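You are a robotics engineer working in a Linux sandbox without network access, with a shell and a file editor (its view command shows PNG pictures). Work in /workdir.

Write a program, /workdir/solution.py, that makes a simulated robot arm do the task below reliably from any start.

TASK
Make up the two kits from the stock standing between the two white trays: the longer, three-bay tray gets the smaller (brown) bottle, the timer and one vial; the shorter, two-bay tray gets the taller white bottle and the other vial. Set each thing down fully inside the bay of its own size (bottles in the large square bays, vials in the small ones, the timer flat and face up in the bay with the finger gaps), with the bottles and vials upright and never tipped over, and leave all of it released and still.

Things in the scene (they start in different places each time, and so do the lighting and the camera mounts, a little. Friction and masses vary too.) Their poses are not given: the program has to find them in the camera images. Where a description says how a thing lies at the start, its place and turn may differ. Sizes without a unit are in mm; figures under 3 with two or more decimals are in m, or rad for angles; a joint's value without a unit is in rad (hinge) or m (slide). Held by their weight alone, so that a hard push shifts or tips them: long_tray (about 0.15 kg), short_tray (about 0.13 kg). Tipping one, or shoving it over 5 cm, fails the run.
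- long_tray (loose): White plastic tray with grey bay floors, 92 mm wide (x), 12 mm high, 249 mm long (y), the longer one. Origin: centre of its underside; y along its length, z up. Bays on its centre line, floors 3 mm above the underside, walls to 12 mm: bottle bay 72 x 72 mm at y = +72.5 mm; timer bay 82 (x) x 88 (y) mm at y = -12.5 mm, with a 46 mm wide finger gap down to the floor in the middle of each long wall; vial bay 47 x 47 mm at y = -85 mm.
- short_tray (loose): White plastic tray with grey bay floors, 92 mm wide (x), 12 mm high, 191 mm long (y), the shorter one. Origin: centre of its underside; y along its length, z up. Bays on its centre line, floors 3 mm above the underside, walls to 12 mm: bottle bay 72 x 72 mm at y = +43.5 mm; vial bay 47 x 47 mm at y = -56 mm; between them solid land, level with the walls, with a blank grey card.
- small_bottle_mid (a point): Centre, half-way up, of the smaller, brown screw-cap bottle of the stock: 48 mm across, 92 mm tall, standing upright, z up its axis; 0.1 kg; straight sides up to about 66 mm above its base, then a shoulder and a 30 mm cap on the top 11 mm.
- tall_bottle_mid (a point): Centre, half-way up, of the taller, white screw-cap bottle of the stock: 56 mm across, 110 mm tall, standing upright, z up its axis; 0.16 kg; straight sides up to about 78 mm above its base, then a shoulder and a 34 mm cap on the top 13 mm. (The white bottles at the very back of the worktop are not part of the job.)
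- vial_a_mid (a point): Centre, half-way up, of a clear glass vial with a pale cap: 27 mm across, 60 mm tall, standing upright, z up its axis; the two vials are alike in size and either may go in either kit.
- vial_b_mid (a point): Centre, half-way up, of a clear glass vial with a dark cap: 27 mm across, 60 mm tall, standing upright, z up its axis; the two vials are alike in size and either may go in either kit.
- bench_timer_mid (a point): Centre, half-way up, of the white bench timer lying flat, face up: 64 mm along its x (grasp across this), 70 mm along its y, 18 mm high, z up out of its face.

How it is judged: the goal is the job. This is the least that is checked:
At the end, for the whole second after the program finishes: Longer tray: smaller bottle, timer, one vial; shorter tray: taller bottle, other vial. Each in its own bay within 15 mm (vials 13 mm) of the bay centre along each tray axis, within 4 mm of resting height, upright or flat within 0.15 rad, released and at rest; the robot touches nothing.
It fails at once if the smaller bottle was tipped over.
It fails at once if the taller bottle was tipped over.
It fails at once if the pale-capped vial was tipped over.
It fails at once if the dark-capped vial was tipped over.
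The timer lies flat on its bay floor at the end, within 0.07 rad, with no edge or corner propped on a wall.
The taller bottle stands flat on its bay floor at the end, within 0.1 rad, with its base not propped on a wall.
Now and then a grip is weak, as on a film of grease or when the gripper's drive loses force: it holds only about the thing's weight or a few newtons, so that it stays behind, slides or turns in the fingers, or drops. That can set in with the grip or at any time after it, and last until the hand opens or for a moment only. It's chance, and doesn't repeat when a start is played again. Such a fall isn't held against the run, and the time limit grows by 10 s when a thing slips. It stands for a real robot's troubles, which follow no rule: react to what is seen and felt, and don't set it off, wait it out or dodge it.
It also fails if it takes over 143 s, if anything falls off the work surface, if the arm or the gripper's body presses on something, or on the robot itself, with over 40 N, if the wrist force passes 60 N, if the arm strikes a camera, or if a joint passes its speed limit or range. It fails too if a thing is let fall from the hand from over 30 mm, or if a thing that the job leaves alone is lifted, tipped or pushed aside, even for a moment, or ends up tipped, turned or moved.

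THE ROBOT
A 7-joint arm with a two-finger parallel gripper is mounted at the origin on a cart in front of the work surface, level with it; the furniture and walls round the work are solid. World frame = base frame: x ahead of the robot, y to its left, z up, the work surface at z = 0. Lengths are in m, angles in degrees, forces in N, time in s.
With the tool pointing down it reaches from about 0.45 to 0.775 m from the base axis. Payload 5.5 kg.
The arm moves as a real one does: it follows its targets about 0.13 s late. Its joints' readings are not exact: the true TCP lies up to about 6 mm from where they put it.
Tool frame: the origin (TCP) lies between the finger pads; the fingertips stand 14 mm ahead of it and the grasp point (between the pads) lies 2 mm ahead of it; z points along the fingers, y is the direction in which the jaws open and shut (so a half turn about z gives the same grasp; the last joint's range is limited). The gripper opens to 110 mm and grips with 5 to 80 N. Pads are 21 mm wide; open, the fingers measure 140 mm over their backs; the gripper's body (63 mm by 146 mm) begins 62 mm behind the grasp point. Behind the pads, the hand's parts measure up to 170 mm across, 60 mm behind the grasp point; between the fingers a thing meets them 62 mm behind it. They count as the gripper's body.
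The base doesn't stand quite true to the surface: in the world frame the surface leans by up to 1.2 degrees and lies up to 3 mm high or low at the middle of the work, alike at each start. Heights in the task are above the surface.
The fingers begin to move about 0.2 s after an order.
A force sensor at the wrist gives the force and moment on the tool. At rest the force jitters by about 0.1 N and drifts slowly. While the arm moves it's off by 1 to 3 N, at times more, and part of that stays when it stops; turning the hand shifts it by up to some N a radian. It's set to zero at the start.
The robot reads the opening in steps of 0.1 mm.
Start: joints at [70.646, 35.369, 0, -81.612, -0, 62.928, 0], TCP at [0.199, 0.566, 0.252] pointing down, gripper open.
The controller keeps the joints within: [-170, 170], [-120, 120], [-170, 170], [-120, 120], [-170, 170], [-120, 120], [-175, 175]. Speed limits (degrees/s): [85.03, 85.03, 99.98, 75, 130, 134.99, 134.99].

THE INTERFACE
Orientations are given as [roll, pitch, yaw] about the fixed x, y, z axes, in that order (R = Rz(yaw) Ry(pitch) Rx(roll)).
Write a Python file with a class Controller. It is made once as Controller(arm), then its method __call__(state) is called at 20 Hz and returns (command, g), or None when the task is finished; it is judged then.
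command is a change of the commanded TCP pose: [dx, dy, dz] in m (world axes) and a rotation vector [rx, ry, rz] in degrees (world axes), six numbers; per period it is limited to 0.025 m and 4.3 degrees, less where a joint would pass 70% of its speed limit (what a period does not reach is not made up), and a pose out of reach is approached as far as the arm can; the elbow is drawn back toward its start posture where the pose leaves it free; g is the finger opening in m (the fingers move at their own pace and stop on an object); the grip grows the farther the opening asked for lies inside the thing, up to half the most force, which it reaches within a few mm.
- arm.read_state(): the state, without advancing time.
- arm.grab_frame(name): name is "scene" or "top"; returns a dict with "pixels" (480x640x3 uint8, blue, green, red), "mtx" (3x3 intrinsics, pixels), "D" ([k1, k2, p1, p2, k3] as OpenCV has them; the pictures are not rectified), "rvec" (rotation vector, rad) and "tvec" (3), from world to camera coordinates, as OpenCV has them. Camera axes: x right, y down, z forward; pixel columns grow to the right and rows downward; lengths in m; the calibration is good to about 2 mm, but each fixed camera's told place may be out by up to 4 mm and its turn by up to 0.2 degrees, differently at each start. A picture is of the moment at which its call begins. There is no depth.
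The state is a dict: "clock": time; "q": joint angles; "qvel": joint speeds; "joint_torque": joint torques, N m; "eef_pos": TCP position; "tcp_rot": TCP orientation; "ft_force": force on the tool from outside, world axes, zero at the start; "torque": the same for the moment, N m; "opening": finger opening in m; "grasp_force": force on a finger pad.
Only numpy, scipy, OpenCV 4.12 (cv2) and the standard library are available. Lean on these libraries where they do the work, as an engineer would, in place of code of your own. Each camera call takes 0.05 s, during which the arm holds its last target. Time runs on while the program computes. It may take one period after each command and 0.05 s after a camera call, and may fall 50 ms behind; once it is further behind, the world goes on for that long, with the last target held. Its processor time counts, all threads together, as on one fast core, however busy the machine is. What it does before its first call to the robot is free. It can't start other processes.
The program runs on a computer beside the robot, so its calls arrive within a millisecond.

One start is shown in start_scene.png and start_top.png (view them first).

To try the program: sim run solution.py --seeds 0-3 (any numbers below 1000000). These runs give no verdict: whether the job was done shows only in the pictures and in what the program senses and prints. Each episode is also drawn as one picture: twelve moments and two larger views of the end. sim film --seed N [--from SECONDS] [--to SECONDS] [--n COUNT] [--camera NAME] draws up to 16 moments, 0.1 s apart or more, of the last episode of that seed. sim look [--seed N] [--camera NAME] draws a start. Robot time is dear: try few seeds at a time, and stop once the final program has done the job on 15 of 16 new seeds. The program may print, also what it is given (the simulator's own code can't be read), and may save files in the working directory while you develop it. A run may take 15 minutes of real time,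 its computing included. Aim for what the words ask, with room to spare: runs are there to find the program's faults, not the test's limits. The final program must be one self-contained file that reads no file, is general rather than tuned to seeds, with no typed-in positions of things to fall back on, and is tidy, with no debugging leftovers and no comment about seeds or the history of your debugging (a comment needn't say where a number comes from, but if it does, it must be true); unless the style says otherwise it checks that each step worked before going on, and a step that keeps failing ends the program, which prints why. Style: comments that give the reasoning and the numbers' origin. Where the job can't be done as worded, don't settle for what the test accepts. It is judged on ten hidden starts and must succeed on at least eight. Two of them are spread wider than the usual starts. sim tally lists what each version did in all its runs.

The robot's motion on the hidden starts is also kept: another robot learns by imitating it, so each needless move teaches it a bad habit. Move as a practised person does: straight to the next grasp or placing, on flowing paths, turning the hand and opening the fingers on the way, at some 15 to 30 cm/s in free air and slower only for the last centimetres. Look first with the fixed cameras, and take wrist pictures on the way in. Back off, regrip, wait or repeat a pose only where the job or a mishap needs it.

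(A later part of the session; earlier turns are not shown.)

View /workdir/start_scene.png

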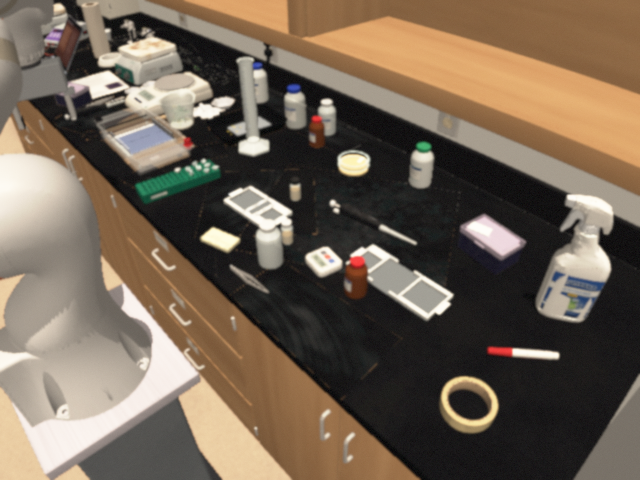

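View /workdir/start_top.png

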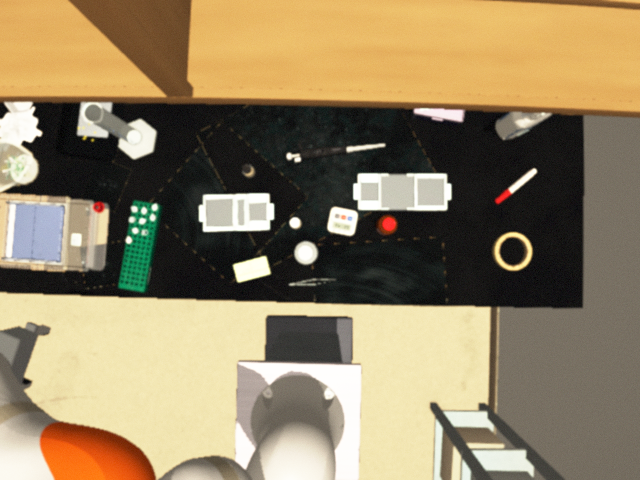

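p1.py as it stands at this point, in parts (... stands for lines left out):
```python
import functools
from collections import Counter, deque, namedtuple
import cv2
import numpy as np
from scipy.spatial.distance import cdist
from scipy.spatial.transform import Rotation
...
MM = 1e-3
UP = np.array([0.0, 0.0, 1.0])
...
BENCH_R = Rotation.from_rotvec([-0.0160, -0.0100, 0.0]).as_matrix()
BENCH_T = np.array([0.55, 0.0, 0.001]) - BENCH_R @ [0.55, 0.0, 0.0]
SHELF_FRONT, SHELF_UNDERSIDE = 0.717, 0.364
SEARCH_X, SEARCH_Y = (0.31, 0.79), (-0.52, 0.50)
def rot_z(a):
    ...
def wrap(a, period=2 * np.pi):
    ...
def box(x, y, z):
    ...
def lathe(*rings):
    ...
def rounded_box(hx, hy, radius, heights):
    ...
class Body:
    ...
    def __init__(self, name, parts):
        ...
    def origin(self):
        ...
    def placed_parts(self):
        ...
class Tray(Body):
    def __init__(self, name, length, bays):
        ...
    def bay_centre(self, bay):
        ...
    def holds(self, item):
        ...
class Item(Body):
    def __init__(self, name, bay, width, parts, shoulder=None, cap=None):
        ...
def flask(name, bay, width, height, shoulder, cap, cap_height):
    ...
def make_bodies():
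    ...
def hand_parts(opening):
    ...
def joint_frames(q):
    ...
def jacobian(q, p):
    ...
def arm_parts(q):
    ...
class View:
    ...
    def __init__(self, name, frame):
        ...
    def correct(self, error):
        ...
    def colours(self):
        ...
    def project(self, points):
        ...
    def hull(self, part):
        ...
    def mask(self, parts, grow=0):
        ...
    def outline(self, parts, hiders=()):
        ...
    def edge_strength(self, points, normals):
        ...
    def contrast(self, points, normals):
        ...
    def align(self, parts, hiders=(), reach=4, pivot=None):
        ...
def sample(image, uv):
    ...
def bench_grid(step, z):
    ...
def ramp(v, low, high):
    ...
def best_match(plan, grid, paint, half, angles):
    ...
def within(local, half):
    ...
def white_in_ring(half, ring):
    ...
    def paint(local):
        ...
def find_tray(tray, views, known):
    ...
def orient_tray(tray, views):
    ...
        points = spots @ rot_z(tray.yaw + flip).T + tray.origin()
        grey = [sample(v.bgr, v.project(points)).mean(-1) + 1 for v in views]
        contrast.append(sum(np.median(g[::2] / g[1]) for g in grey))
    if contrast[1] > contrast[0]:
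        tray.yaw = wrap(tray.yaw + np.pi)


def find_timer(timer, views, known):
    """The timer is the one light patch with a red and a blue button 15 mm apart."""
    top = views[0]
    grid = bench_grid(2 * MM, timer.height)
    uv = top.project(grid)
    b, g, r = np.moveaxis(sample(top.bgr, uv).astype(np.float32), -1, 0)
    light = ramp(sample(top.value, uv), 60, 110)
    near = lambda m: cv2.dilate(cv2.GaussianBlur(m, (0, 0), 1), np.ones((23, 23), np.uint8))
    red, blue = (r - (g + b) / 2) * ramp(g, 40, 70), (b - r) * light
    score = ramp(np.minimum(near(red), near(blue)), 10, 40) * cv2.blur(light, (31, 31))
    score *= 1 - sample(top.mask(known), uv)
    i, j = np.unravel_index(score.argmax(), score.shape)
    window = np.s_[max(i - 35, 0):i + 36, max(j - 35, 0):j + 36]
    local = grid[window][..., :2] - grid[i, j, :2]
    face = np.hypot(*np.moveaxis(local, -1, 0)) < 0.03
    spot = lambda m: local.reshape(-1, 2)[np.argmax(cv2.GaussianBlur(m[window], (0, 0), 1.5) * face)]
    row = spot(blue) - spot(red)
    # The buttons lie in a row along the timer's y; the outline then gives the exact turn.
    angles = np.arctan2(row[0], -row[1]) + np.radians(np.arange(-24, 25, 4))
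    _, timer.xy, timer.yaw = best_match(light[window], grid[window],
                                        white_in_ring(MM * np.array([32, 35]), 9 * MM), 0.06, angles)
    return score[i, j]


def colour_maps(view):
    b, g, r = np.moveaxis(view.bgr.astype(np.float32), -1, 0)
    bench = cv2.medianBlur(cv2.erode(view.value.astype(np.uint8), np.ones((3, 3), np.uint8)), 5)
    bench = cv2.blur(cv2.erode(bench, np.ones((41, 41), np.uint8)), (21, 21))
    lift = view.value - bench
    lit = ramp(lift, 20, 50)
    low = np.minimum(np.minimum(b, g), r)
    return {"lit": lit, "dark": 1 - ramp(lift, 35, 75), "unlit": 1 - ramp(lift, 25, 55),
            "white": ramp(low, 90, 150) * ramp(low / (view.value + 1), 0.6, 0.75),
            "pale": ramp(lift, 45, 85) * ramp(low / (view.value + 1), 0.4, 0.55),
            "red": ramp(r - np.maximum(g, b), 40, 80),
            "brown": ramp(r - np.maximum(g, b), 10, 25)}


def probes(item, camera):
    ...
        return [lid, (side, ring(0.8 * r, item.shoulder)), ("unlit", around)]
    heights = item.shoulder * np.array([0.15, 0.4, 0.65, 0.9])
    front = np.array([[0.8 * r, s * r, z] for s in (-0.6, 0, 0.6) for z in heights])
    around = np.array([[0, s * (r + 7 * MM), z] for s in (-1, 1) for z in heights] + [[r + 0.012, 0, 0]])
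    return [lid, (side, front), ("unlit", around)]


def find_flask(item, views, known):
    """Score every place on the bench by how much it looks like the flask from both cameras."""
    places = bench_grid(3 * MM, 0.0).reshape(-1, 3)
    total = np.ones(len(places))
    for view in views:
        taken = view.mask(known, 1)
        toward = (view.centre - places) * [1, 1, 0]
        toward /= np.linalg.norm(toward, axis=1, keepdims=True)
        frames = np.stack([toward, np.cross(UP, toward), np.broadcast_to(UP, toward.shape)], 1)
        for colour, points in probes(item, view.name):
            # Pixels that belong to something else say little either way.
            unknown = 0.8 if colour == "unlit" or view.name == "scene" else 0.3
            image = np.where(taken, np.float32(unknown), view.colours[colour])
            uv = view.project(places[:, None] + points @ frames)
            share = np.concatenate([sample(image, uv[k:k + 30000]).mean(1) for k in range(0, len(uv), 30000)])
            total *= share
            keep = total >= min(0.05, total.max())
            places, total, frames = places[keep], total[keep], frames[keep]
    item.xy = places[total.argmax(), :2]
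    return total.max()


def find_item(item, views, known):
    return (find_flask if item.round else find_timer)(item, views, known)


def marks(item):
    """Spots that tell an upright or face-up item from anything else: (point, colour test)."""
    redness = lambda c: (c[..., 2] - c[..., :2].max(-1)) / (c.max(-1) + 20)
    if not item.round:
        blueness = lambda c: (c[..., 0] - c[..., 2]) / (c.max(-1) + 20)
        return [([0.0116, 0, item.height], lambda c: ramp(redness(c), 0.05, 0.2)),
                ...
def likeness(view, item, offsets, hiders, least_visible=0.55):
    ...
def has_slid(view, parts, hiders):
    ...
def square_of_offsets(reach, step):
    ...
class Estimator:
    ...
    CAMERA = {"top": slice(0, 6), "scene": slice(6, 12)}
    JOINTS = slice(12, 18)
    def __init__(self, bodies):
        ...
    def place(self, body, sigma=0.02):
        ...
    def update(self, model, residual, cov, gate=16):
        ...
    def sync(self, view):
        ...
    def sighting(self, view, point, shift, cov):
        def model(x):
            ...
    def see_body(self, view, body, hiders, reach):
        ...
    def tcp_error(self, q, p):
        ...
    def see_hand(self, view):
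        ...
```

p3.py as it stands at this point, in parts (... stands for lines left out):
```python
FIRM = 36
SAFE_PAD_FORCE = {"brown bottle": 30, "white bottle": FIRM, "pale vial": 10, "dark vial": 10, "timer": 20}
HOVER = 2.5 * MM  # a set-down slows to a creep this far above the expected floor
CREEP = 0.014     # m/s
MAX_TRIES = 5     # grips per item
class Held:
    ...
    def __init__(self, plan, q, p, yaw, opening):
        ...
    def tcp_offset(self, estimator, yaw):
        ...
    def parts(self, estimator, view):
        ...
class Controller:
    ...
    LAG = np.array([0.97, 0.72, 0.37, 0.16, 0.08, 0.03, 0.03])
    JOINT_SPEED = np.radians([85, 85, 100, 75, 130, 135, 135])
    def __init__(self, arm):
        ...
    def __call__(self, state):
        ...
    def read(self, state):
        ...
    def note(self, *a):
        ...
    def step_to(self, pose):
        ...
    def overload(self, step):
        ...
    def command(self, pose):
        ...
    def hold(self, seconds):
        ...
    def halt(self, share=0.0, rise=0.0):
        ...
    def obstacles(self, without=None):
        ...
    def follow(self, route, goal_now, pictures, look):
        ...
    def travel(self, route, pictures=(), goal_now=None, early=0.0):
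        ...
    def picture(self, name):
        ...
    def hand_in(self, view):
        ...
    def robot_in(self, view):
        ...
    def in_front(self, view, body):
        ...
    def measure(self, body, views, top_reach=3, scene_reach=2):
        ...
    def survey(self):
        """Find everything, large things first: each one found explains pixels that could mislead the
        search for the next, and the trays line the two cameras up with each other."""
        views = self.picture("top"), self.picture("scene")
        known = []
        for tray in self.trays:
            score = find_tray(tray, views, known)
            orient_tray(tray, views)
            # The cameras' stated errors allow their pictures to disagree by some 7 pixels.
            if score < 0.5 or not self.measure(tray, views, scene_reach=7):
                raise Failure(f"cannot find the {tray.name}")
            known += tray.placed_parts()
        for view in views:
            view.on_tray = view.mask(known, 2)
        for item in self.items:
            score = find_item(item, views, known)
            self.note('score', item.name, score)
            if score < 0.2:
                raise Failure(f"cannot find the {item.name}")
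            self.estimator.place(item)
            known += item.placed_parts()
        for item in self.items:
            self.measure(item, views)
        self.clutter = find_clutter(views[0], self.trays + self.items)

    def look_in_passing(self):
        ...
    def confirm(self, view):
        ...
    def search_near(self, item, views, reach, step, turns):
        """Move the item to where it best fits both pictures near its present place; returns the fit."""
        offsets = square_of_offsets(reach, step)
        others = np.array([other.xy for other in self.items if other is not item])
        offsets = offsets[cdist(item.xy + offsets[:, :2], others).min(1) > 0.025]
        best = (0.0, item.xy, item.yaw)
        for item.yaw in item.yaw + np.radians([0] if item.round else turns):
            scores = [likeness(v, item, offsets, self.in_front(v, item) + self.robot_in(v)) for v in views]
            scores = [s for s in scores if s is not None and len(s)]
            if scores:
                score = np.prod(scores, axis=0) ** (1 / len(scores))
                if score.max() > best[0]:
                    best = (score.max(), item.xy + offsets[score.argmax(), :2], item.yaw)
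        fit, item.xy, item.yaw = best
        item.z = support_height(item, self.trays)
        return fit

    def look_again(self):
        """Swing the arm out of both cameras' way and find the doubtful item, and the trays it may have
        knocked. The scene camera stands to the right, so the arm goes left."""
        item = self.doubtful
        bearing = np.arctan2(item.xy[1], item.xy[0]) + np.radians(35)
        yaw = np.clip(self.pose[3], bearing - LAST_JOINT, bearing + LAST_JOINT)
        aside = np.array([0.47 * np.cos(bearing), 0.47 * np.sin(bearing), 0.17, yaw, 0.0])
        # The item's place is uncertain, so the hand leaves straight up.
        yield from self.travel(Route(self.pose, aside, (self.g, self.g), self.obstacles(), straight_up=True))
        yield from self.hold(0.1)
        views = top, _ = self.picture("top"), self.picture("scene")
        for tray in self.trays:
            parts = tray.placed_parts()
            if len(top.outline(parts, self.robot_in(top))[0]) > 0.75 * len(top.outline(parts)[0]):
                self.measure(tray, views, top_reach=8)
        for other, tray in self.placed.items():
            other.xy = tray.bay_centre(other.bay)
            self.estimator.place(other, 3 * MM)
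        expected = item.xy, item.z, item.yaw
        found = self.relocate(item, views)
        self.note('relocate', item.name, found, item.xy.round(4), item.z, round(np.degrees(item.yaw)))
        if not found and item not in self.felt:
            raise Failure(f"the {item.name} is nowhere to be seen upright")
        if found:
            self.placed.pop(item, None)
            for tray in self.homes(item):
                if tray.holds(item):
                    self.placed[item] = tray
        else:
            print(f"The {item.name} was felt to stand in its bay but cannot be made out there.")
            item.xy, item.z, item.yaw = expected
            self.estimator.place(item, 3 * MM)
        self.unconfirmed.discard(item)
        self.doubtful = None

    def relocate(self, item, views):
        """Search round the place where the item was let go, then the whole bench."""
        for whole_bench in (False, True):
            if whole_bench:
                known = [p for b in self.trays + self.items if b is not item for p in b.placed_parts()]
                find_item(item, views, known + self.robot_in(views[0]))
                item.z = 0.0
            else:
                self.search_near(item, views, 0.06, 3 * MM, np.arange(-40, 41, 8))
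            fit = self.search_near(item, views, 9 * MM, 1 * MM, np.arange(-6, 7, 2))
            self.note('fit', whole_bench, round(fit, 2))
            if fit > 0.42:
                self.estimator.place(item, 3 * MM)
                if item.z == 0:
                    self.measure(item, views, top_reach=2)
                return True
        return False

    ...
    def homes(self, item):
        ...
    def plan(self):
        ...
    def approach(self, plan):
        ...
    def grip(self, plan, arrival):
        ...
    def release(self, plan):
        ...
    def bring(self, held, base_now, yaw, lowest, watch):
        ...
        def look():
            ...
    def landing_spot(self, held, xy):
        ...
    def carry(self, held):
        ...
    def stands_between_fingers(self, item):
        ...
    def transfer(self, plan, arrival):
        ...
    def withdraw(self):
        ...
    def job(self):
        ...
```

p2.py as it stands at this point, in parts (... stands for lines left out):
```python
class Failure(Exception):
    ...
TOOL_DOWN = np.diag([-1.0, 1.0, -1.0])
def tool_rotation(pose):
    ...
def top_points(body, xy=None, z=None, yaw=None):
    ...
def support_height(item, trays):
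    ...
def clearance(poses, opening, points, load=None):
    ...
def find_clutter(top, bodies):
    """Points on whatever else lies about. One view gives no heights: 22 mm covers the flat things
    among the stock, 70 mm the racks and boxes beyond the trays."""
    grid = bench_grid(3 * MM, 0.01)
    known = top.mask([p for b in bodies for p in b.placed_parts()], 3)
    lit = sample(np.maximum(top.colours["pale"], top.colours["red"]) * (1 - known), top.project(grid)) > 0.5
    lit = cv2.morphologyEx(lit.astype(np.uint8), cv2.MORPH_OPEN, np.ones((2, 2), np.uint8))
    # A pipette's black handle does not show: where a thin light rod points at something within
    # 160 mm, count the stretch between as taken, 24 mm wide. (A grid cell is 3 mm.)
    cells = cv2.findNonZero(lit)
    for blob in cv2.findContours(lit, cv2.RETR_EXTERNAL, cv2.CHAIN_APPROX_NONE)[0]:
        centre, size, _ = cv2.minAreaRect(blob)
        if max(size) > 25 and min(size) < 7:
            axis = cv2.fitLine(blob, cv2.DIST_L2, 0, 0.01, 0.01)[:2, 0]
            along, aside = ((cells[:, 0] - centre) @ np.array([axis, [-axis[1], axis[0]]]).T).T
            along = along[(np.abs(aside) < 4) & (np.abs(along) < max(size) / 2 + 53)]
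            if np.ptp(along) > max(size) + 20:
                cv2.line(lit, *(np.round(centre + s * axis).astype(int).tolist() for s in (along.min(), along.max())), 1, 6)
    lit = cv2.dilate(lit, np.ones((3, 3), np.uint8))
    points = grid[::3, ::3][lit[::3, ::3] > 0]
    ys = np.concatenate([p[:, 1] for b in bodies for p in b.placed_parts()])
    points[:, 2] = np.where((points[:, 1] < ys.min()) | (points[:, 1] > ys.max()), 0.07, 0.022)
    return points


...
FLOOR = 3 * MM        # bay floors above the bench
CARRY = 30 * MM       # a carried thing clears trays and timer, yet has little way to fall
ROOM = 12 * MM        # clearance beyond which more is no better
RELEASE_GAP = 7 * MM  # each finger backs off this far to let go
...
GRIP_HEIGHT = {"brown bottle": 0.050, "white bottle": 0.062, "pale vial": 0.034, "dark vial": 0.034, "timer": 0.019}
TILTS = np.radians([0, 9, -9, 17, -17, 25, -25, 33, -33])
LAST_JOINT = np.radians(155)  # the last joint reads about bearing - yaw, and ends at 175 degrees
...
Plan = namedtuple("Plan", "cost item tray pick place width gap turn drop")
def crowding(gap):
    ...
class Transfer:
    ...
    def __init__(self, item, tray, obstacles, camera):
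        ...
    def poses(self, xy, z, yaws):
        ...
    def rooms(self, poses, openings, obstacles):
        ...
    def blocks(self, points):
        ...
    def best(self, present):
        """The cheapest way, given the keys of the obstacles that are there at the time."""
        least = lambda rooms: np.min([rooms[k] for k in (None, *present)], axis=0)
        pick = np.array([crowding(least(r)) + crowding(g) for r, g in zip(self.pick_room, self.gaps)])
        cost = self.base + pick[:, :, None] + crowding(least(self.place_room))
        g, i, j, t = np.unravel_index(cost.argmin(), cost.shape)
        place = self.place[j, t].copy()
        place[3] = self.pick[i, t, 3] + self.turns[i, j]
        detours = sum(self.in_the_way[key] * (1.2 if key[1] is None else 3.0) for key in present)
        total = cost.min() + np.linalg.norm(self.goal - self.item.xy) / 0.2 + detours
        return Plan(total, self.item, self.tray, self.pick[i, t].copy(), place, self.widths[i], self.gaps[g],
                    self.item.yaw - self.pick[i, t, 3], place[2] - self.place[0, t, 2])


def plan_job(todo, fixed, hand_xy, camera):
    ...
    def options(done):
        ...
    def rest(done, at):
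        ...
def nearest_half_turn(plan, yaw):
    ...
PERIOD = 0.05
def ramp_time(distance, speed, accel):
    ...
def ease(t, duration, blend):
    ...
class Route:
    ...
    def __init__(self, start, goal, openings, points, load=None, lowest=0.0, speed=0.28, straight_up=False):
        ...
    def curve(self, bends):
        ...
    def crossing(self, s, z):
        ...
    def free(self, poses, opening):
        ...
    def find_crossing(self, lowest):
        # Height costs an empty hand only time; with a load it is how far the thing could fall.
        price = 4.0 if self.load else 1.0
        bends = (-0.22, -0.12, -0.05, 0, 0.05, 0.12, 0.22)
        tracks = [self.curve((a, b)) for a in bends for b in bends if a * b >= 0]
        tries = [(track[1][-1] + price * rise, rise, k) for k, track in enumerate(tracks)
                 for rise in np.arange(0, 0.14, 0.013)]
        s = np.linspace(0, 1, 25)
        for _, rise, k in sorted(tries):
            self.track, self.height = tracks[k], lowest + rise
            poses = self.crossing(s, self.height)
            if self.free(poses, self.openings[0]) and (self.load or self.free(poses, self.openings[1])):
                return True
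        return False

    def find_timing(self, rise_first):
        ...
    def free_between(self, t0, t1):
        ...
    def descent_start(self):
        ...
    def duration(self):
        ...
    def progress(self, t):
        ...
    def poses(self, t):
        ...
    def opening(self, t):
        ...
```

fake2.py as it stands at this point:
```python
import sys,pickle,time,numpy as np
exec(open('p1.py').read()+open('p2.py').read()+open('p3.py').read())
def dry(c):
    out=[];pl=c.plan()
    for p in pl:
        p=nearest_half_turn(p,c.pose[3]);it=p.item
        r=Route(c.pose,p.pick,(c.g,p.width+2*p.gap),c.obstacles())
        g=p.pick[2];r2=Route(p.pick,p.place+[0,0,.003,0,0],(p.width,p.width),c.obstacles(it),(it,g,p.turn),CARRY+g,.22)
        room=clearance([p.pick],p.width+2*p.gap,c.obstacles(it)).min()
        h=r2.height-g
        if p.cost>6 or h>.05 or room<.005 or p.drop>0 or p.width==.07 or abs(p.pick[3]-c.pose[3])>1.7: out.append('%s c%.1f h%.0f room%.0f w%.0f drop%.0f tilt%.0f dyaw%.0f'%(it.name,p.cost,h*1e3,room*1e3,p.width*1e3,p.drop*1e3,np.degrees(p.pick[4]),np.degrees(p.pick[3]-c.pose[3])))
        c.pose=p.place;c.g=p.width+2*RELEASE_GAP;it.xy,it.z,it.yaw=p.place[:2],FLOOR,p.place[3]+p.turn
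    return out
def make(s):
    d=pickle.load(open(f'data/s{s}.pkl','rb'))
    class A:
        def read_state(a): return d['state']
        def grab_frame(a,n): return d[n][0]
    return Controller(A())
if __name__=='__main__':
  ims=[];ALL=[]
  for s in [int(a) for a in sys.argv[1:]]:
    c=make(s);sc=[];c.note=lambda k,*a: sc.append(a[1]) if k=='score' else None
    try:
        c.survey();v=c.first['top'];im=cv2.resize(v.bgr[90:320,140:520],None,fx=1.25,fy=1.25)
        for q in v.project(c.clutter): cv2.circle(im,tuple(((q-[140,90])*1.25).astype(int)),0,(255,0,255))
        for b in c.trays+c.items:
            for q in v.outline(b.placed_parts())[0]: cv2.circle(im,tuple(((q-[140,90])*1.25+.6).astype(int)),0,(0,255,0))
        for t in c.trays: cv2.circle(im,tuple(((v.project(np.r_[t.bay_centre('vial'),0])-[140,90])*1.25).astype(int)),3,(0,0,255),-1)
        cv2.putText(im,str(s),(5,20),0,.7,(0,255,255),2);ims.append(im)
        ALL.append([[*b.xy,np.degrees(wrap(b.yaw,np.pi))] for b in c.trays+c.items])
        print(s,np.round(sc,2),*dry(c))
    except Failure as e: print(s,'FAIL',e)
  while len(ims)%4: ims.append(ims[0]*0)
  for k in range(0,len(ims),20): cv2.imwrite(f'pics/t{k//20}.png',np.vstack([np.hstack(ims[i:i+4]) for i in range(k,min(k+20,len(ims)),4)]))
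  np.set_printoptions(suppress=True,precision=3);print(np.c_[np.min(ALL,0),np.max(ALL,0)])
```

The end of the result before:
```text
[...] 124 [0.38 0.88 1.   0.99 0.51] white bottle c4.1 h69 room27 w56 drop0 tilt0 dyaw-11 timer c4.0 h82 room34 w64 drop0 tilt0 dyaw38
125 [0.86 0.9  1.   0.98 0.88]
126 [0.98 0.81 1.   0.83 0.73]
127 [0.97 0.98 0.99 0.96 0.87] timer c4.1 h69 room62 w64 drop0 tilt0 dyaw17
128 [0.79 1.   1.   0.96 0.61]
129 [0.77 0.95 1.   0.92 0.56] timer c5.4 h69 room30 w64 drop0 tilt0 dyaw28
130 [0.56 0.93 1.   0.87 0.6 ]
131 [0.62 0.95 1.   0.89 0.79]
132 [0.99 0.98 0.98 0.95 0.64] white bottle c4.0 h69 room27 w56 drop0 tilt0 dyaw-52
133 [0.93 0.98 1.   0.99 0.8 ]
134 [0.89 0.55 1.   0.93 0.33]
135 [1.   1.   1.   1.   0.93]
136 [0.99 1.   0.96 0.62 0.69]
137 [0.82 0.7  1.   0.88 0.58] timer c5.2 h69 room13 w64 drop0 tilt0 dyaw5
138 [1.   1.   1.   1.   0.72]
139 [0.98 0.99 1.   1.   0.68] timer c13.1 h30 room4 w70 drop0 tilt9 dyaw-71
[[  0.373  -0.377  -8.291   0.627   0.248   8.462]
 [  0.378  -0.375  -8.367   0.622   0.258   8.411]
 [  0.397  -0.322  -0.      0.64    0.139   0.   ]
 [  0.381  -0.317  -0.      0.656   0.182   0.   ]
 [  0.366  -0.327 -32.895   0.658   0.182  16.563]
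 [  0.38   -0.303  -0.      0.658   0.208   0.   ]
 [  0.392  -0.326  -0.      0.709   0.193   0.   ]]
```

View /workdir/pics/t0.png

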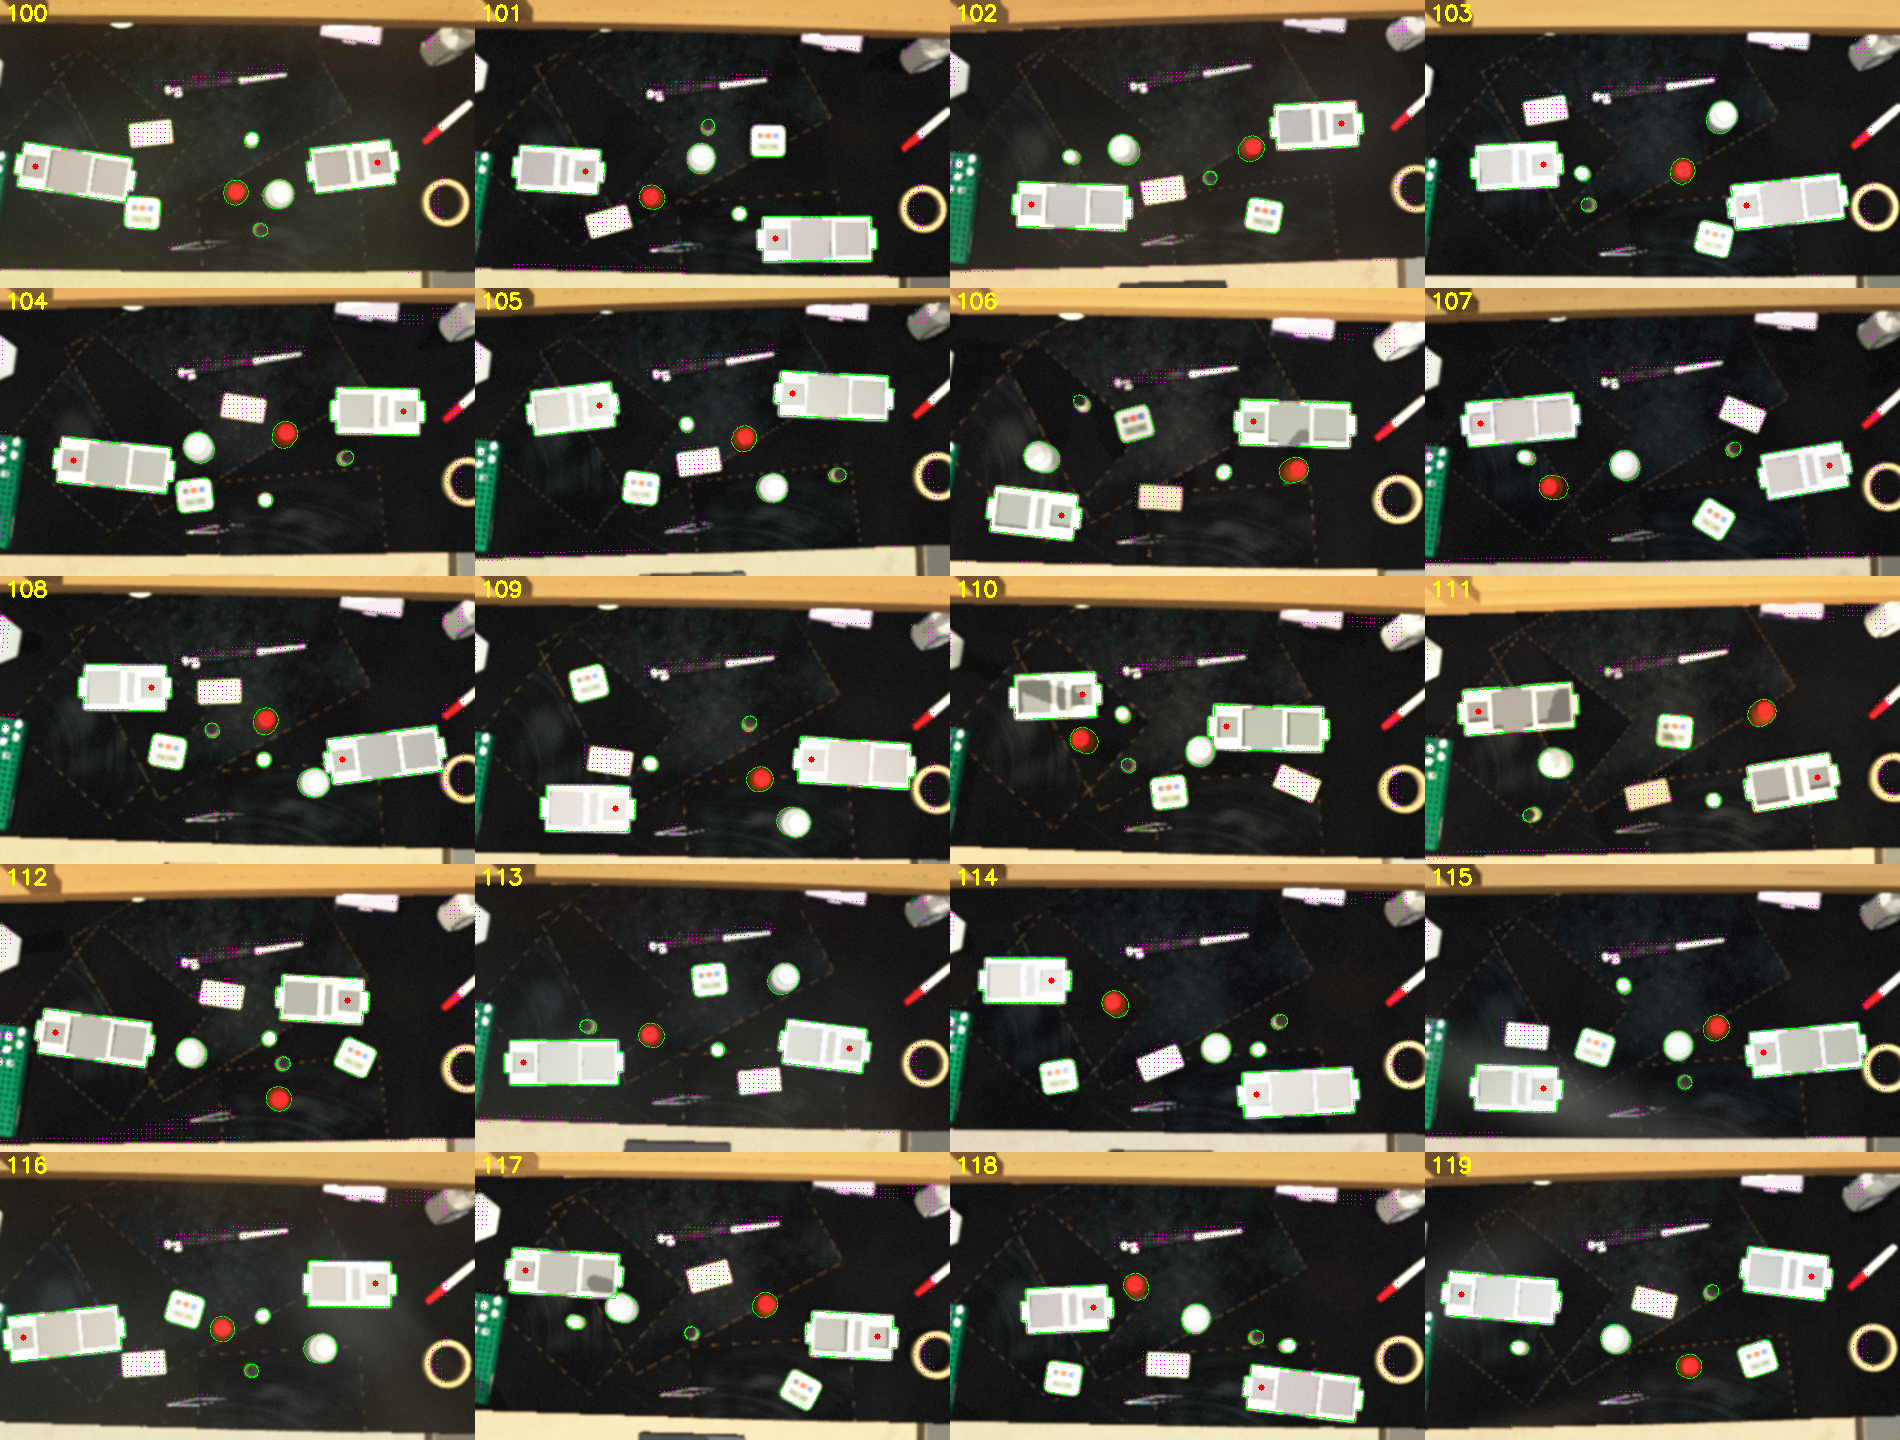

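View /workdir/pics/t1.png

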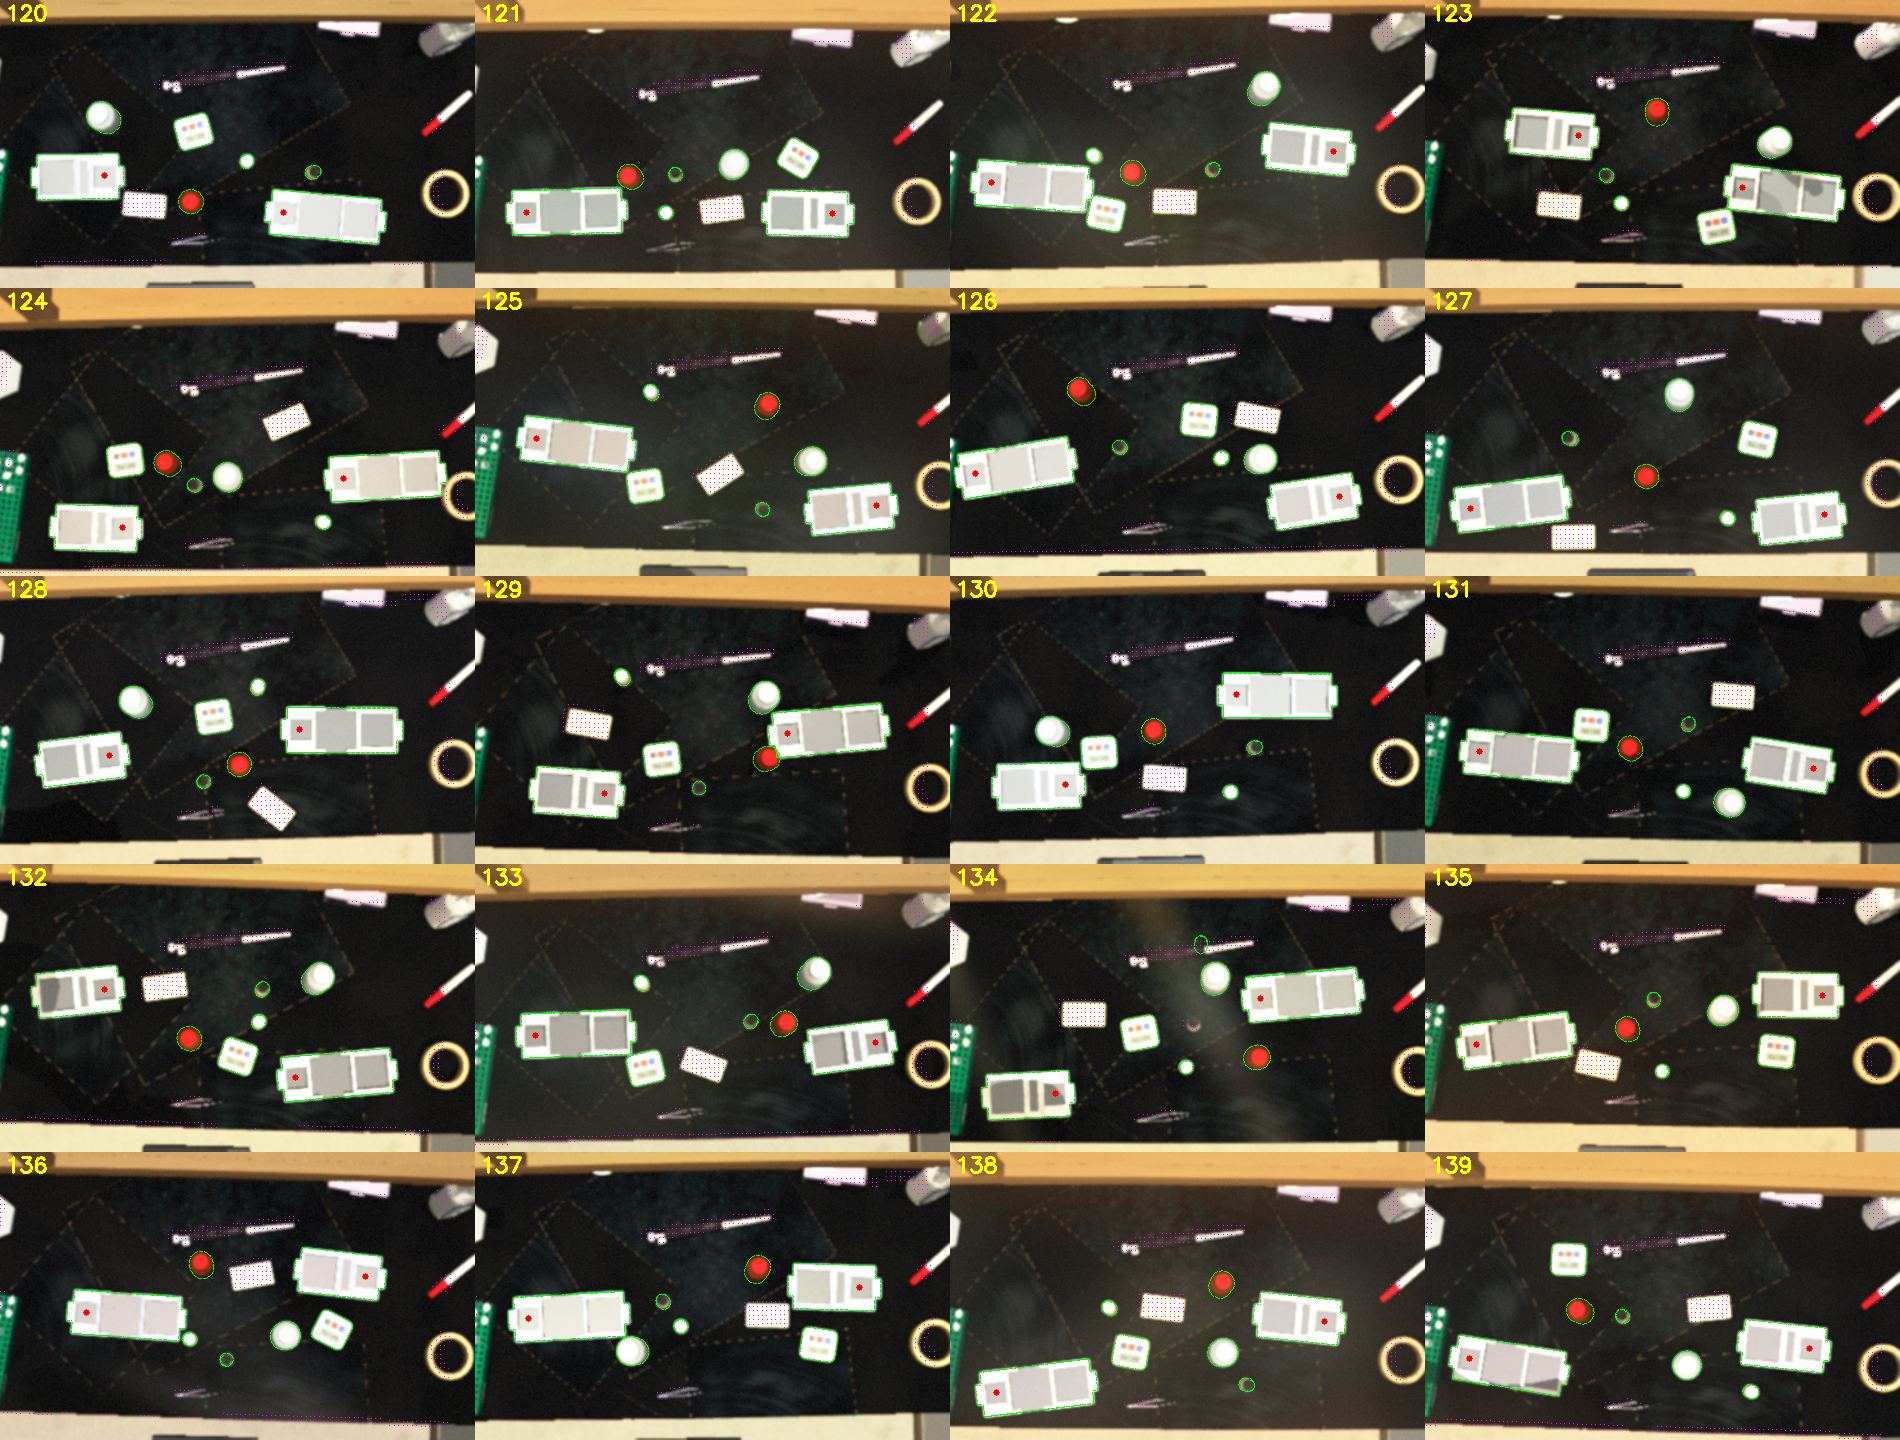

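```bash
cd /workdir; python3 - <<'E'
s=open('p1.py').read()
a=s.index('    bench = cv2.medianBlur');b=s.index('    lit = ramp(lift')
s=s[:a]+'''    # The bench's own brightness, glare included, is what an opening wider than a vial leaves.
    bench = cv2.morphologyEx(cv2.blur(view.value, (3, 3)), cv2.MORPH_OPEN, np.ones((21, 21), np.uint8))
    lift = view.value - np.minimum(bench, 85)
'''+s[b:]
s=s.replace('''    item.xy = places[total.argmax(), :2]
    return total.max()
''','''    guesses = []
    while len(total) and len(guesses) < 6:
        guesses.append((total.max(), places[total.argmax(), :2], 0.0))
        apart = np.linalg.norm(places[:, :2] - guesses[-1][1], axis=1) > 0.02
        places, total = places[apart], total[apart]
    return guesses
''')
s=s.replace('''    _, timer.xy, timer.yaw = best_match(light[window], grid[window],
                                        white_in_ring(MM * np.array([32, 35]), 9 * MM), 0.06, angles)
    return score[i, j]
''','''    _, xy, yaw = best_match(light[window], grid[window], white_in_ring(MM * np.array([32, 35]), 9 * MM), 0.06, angles)
    return [(score[i, j], xy, yaw)]
''')
s=s.replace('''def find_item(item, views, known):
    return (find_flask if item.round else find_timer)(item, views, known)


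''','').replace("def find_timer","def guess_timer").replace("def find_flask","def guess_flask")
s=s.replace('''red and a blue button 15 mm apart."""''','''red and a blue button. Returns [(score, xy, yaw)]."""''')
s=s.replace('''"""Score every place on the bench by how much it looks like the flask from both cameras."""''','''"""Score every place on the bench by the flask's colours in both pictures. Returns the best few as
    (score, xy, yaw)."""''')
open('p1.py','w').write(s)

s=open('p3.py').read()
s=s.replace("""            score = find_item(item, views, known)
            self.note('score', item.name, score)
            if score < 0.2:
""","""            if self.search_bench(item, views, known) < 0.15:
""")
s=s.replace('''                find_item(item, views, known + self.robot_in(views[0]))
                item.z = 0.0
''','''                self.search_bench(item, views, known + self.robot_in(views[0]))
''')
s=s.replace('''        others = np.array([other.xy for other in self.items if other is not item])
        offsets = offsets[cdist(item.xy + offsets[:, :2], others).min(1) > 0.025]
''','''        for other in self.items:
            if other is not item and other.xy is not None:
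                offsets = offsets[np.linalg.norm(item.xy + offsets[:, :2] - other.xy, axis=1) > 0.025]
        if len(offsets) == 0:
            return 0.0
''').replace("if s is not None and len(s)]","if s is not None]")
s=s.replace('''    def look_again(self):''','''    def search_bench(self, item, views, known):
        """Move the item to the best place on the whole bench; returns its score. Colours propose places
        and outlines, which glare and shadow change less, decide between them."""
        ranked = []
        for colours, item.xy, item.yaw in (guess_flask if item.round else guess_timer)(item, views, known):
            item.z = 0.0
            ranked.append((colours * self.search_near(item, views, 3 * MM, 1.5 * MM, [0]), item.xy, item.yaw))
        ranked.sort(key=lambda r: -r[0]); self.note('score', item.name, ranked[0][0], ranked[1][0] if len(ranked) > 1 else 0)
        score, item.xy, item.yaw = max(ranked, key=lambda r: r[0])
        item.z = 0.0
        return score

    def look_again(self):''')
open('p3.py','w').write(s)

s=open('p2.py').read()
s=s.replace("(1.2 if key[1] is None else 3.0)","(2.5 if key[1] is None else 4.0)").replace("price = 4.0 if","price = 7.0 if")
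s=s.replace("for b in bends if a * b >= 0]","for b in bends if self.load or a * b >= 0]")
s=s.replace("    lit = cv2.morphologyEx(lit.astype","    lit &= grid[..., 0] > SEARCH_X[0] + 0.015  # nearer than that, the floor can show past the bench's edge\n    lit = cv2.morphologyEx(lit.astype")
open('p2.py','w').write(s)
s=open('fake2.py').read()
s=s.replace("sc.append(a[1])","sc.append('%.2f/%.2f'%a[1:])").replace("np.round(sc,2)","*sc").replace("        h=r2.height-g\n","        h=r2.height-g;TT.append(r.duration+r2.duration);DD.append(r2.track[1][-1]/np.linalg.norm(r2.goal[:2]-r2.start[:2]))\n").replace("def dry","TT=[];DD=[]\ndef dry")
s+="  print('time',np.mean(TT)*5,'detour',np.percentile(DD,[50,75,90,100]))\n"
open('fake2.py','w').write(s)
E
time python3 fake2.py $(seq 100 139) 0 1 2 3 5 6 7 8 9 10 11
```

```text
100 FAIL cannot find the white bottle
101 0.80/0.06 0.20/0.17 0.95/0.00 0.95/0.10 0.58/0.14 brown bottle c4.7 h56 room18 w48 drop0 tilt0 dyaw-31
102 0.82/0.04 0.70/0.23 0.95/0.00 0.95/0.10 0.61/0.14
103 0.87/0.05 0.19/0.09 0.94/0.00 0.67/0.10 0.59/0.14
104 0.77/0.03 0.72/0.14 0.94/0.00 0.95/0.11 0.76/0.15
105 FAIL cannot find the white bottle
106 0.71/0.05 0.86/0.16 0.94/0.00 0.95/0.14 0.70/0.12
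107 0.79/0.06 0.31/0.12 0.90/0.00 0.42/0.11 0.70/0.14
108 0.79/0.06 0.77/0.16 0.95/0.00 0.91/0.11 0.67/0.17 white bottle c7.4 h30 room36 w56 drop0 tilt0 dyaw0 timer c8.8 h30 room27 w64 drop0 tilt0 dyaw21
109 0.35/0.00 0.27/0.13 0.92/0.00 0.69/0.11 0.65/0.14 timer c6.3 h56 room37 w64 drop0 tilt-17 dyaw35
110 0.65/0.04 0.87/0.21 0.95/0.00 0.69/0.11 0.65/0.17 white bottle c6.9 h69 room30 w56 drop0 tilt0 dyaw-11
111 0.94/0.05 0.69/0.13 0.95/0.00 0.95/0.14 0.66/0.14
112 0.85/0.03 0.83/0.19 0.92/0.00 0.92/0.11 0.68/0.15 timer c5.4 h69 room12 w64 drop0 tilt0 dyaw4
113 0.87/0.03 0.16/0.09 0.95/0.00 0.95/0.09 0.55/0.15 timer c7.0 h69 room16 w64 drop0 tilt0 dyaw53
114 0.65/0.04 0.58/0.16 0.95/0.00 0.94/0.12 0.64/0.16
115 0.69/0.02 0.22/0.07 0.93/0.00 0.82/0.10 0.64/0.14
116 0.73/0.03 0.40/0.17 0.94/0.00 0.95/0.09 0.72/0.13
117 0.88/0.08 0.55/0.16 0.92/0.00 0.94/0.11 0.56/0.13
118 0.53/0.04 0.44/0.15 0.95/0.00 0.94/0.11 0.62/0.14 brown bottle c7.4 h30 room28 w48 drop0 tilt0 dyaw0
119 0.90/0.04 0.20/0.10 0.94/0.00 0.94/0.10 0.64/0.14
120 0.69/0.04 0.31/0.20 0.94/0.00 0.93/0.11 0.70/0.15
121 0.86/0.06 0.83/0.15 0.92/0.00 0.93/0.10 0.64/0.15 timer c8.2 h30 room10 w64 drop0 tilt0 dyaw-2
122 0.57/0.00 0.48/0.18 0.86/0.00 0.72/0.11 0.61/0.15
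123 0.85/0.02 0.83/0.19 0.94/0.00 0.87/0.11 0.57/0.17
124 0.42/0.05 0.45/0.12 0.95/0.00 0.95/0.09 0.53/0.14 white bottle c6.7 h69 room27 w56 drop0 tilt0 dyaw-11 timer c5.3 h82 room34 w64 drop0 tilt0 dyaw38
125 FAIL cannot find the white bottle
126 0.87/0.05 0.69/0.21 0.89/0.00 0.73/0.12 0.76/0.14
127 0.88/0.04 0.76/0.16 0.95/0.00 0.95/0.10 0.71/0.13
128 0.76/0.06 0.57/0.15 0.95/0.00 0.95/0.16 0.64/0.14
129 0.75/0.07 0.71/0.20 0.93/0.00 0.94/0.09 0.63/0.20
130 0.45/0.00 0.56/0.21 0.95/0.00 0.92/0.09 0.59/0.13
131 0.58/0.00 0.27/0.13 0.95/0.00 0.93/0.11 0.60/0.17
132 0.92/0.04 0.95/0.14 0.94/0.00 0.95/0.07 0.68/0.15 white bottle c5.3 h69 room27 w56 drop0 tilt0 dyaw-52
133 0.89/0.05 0.87/0.14 0.92/0.00 0.95/0.10 0.67/0.15
134 0.89/0.06 0.74/0.12 0.94/0.00 0.91/0.10 0.46/0.14
135 0.86/0.05 0.95/0.23 0.95/0.00 0.95/0.11 0.55/0.15
136 0.84/0.04 0.49/0.16 0.92/0.00 0.56/0.19 0.69/0.23
137 0.73/0.07 0.31/0.22 0.95/0.00 0.83/0.11 0.65/0.14 timer c7.8 h69 room13 w64 drop0 tilt0 dyaw5
138 0.85/0.03 0.66/0.09 0.95/0.00 0.95/0.11 0.52/0.14
139 0.86/0.07 0.37/0.14 0.95/0.00 0.95/0.09 0.67/0.14 timer c9.6 h30 room8 w70 drop0 tilt9 dyaw-71
0 0.90/0.03 0.79/0.14 0.95/0.00 0.94/0.12 0.69/0.16
1 0.82/0.03 0.90/0.20 0.91/0.00 0.95/0.08 0.62/0.13 timer c4.1 h69 room35 w64 drop0 tilt0 dyaw-10
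2 0.90/0.03 0.91/0.25 0.95/0.00 0.95/0.11 0.76/0.14
3 0.85/0.05 0.39/0.12 0.90/0.00 0.95/0.11 0.71/0.12
5 0.71/0.03 0.28/0.13 0.95/0.00 0.95/0.08 0.70/0.14
6 0.85/0.02 0.48/0.20 0.90/0.00 0.70/0.10 0.68/0.15
7 0.75/0.05 0.16/0.06 0.94/0.00 0.86/0.13 0.65/0.19 timer c6.7 h30 room8 w64 drop0 tilt0 dyaw5
8 0.67/0.04 0.59/0.09 0.94/0.00 0.95/0.09 0.62/0.15
9 0.85/0.08 0.18/0.14 0.90/0.00 0.67/0.09 0.60/0.15 white bottle c4.7 h69 room38 w56 drop0 tilt0 dyaw-11
10 0.42/0.07 0.94/0.16 0.93/0.00 0.93/0.08 0.60/0.13 timer c5.1 h30 room18 w70 drop0 tilt0 dyaw-76
11 0.38/0.06 0.67/0.17 0.89/0.00 0.95/0.10 0.71/0.16
[[  0.373  -0.377  -8.291   0.609   0.248   8.462]
 [  0.378  -0.375  -8.367   0.622   0.258   8.411]
 [  0.397  -0.322  -0.      0.64    0.159   0.   ]
 [  0.381  -0.317  -0.      0.656   0.191   0.   ]
 [  0.366  -0.327 -34.249   0.661   0.182  28.207]
 [  0.352  -0.324  -0.      0.661   0.208   0.   ]
 [  0.392  -0.292  -0.      0.689   0.193   0.   ]]
time 22.08007756399613 detour [1.    1.    1.027 1.279]

real	0m43.417s
user	0m41.177s
sys	0m1.650s
```

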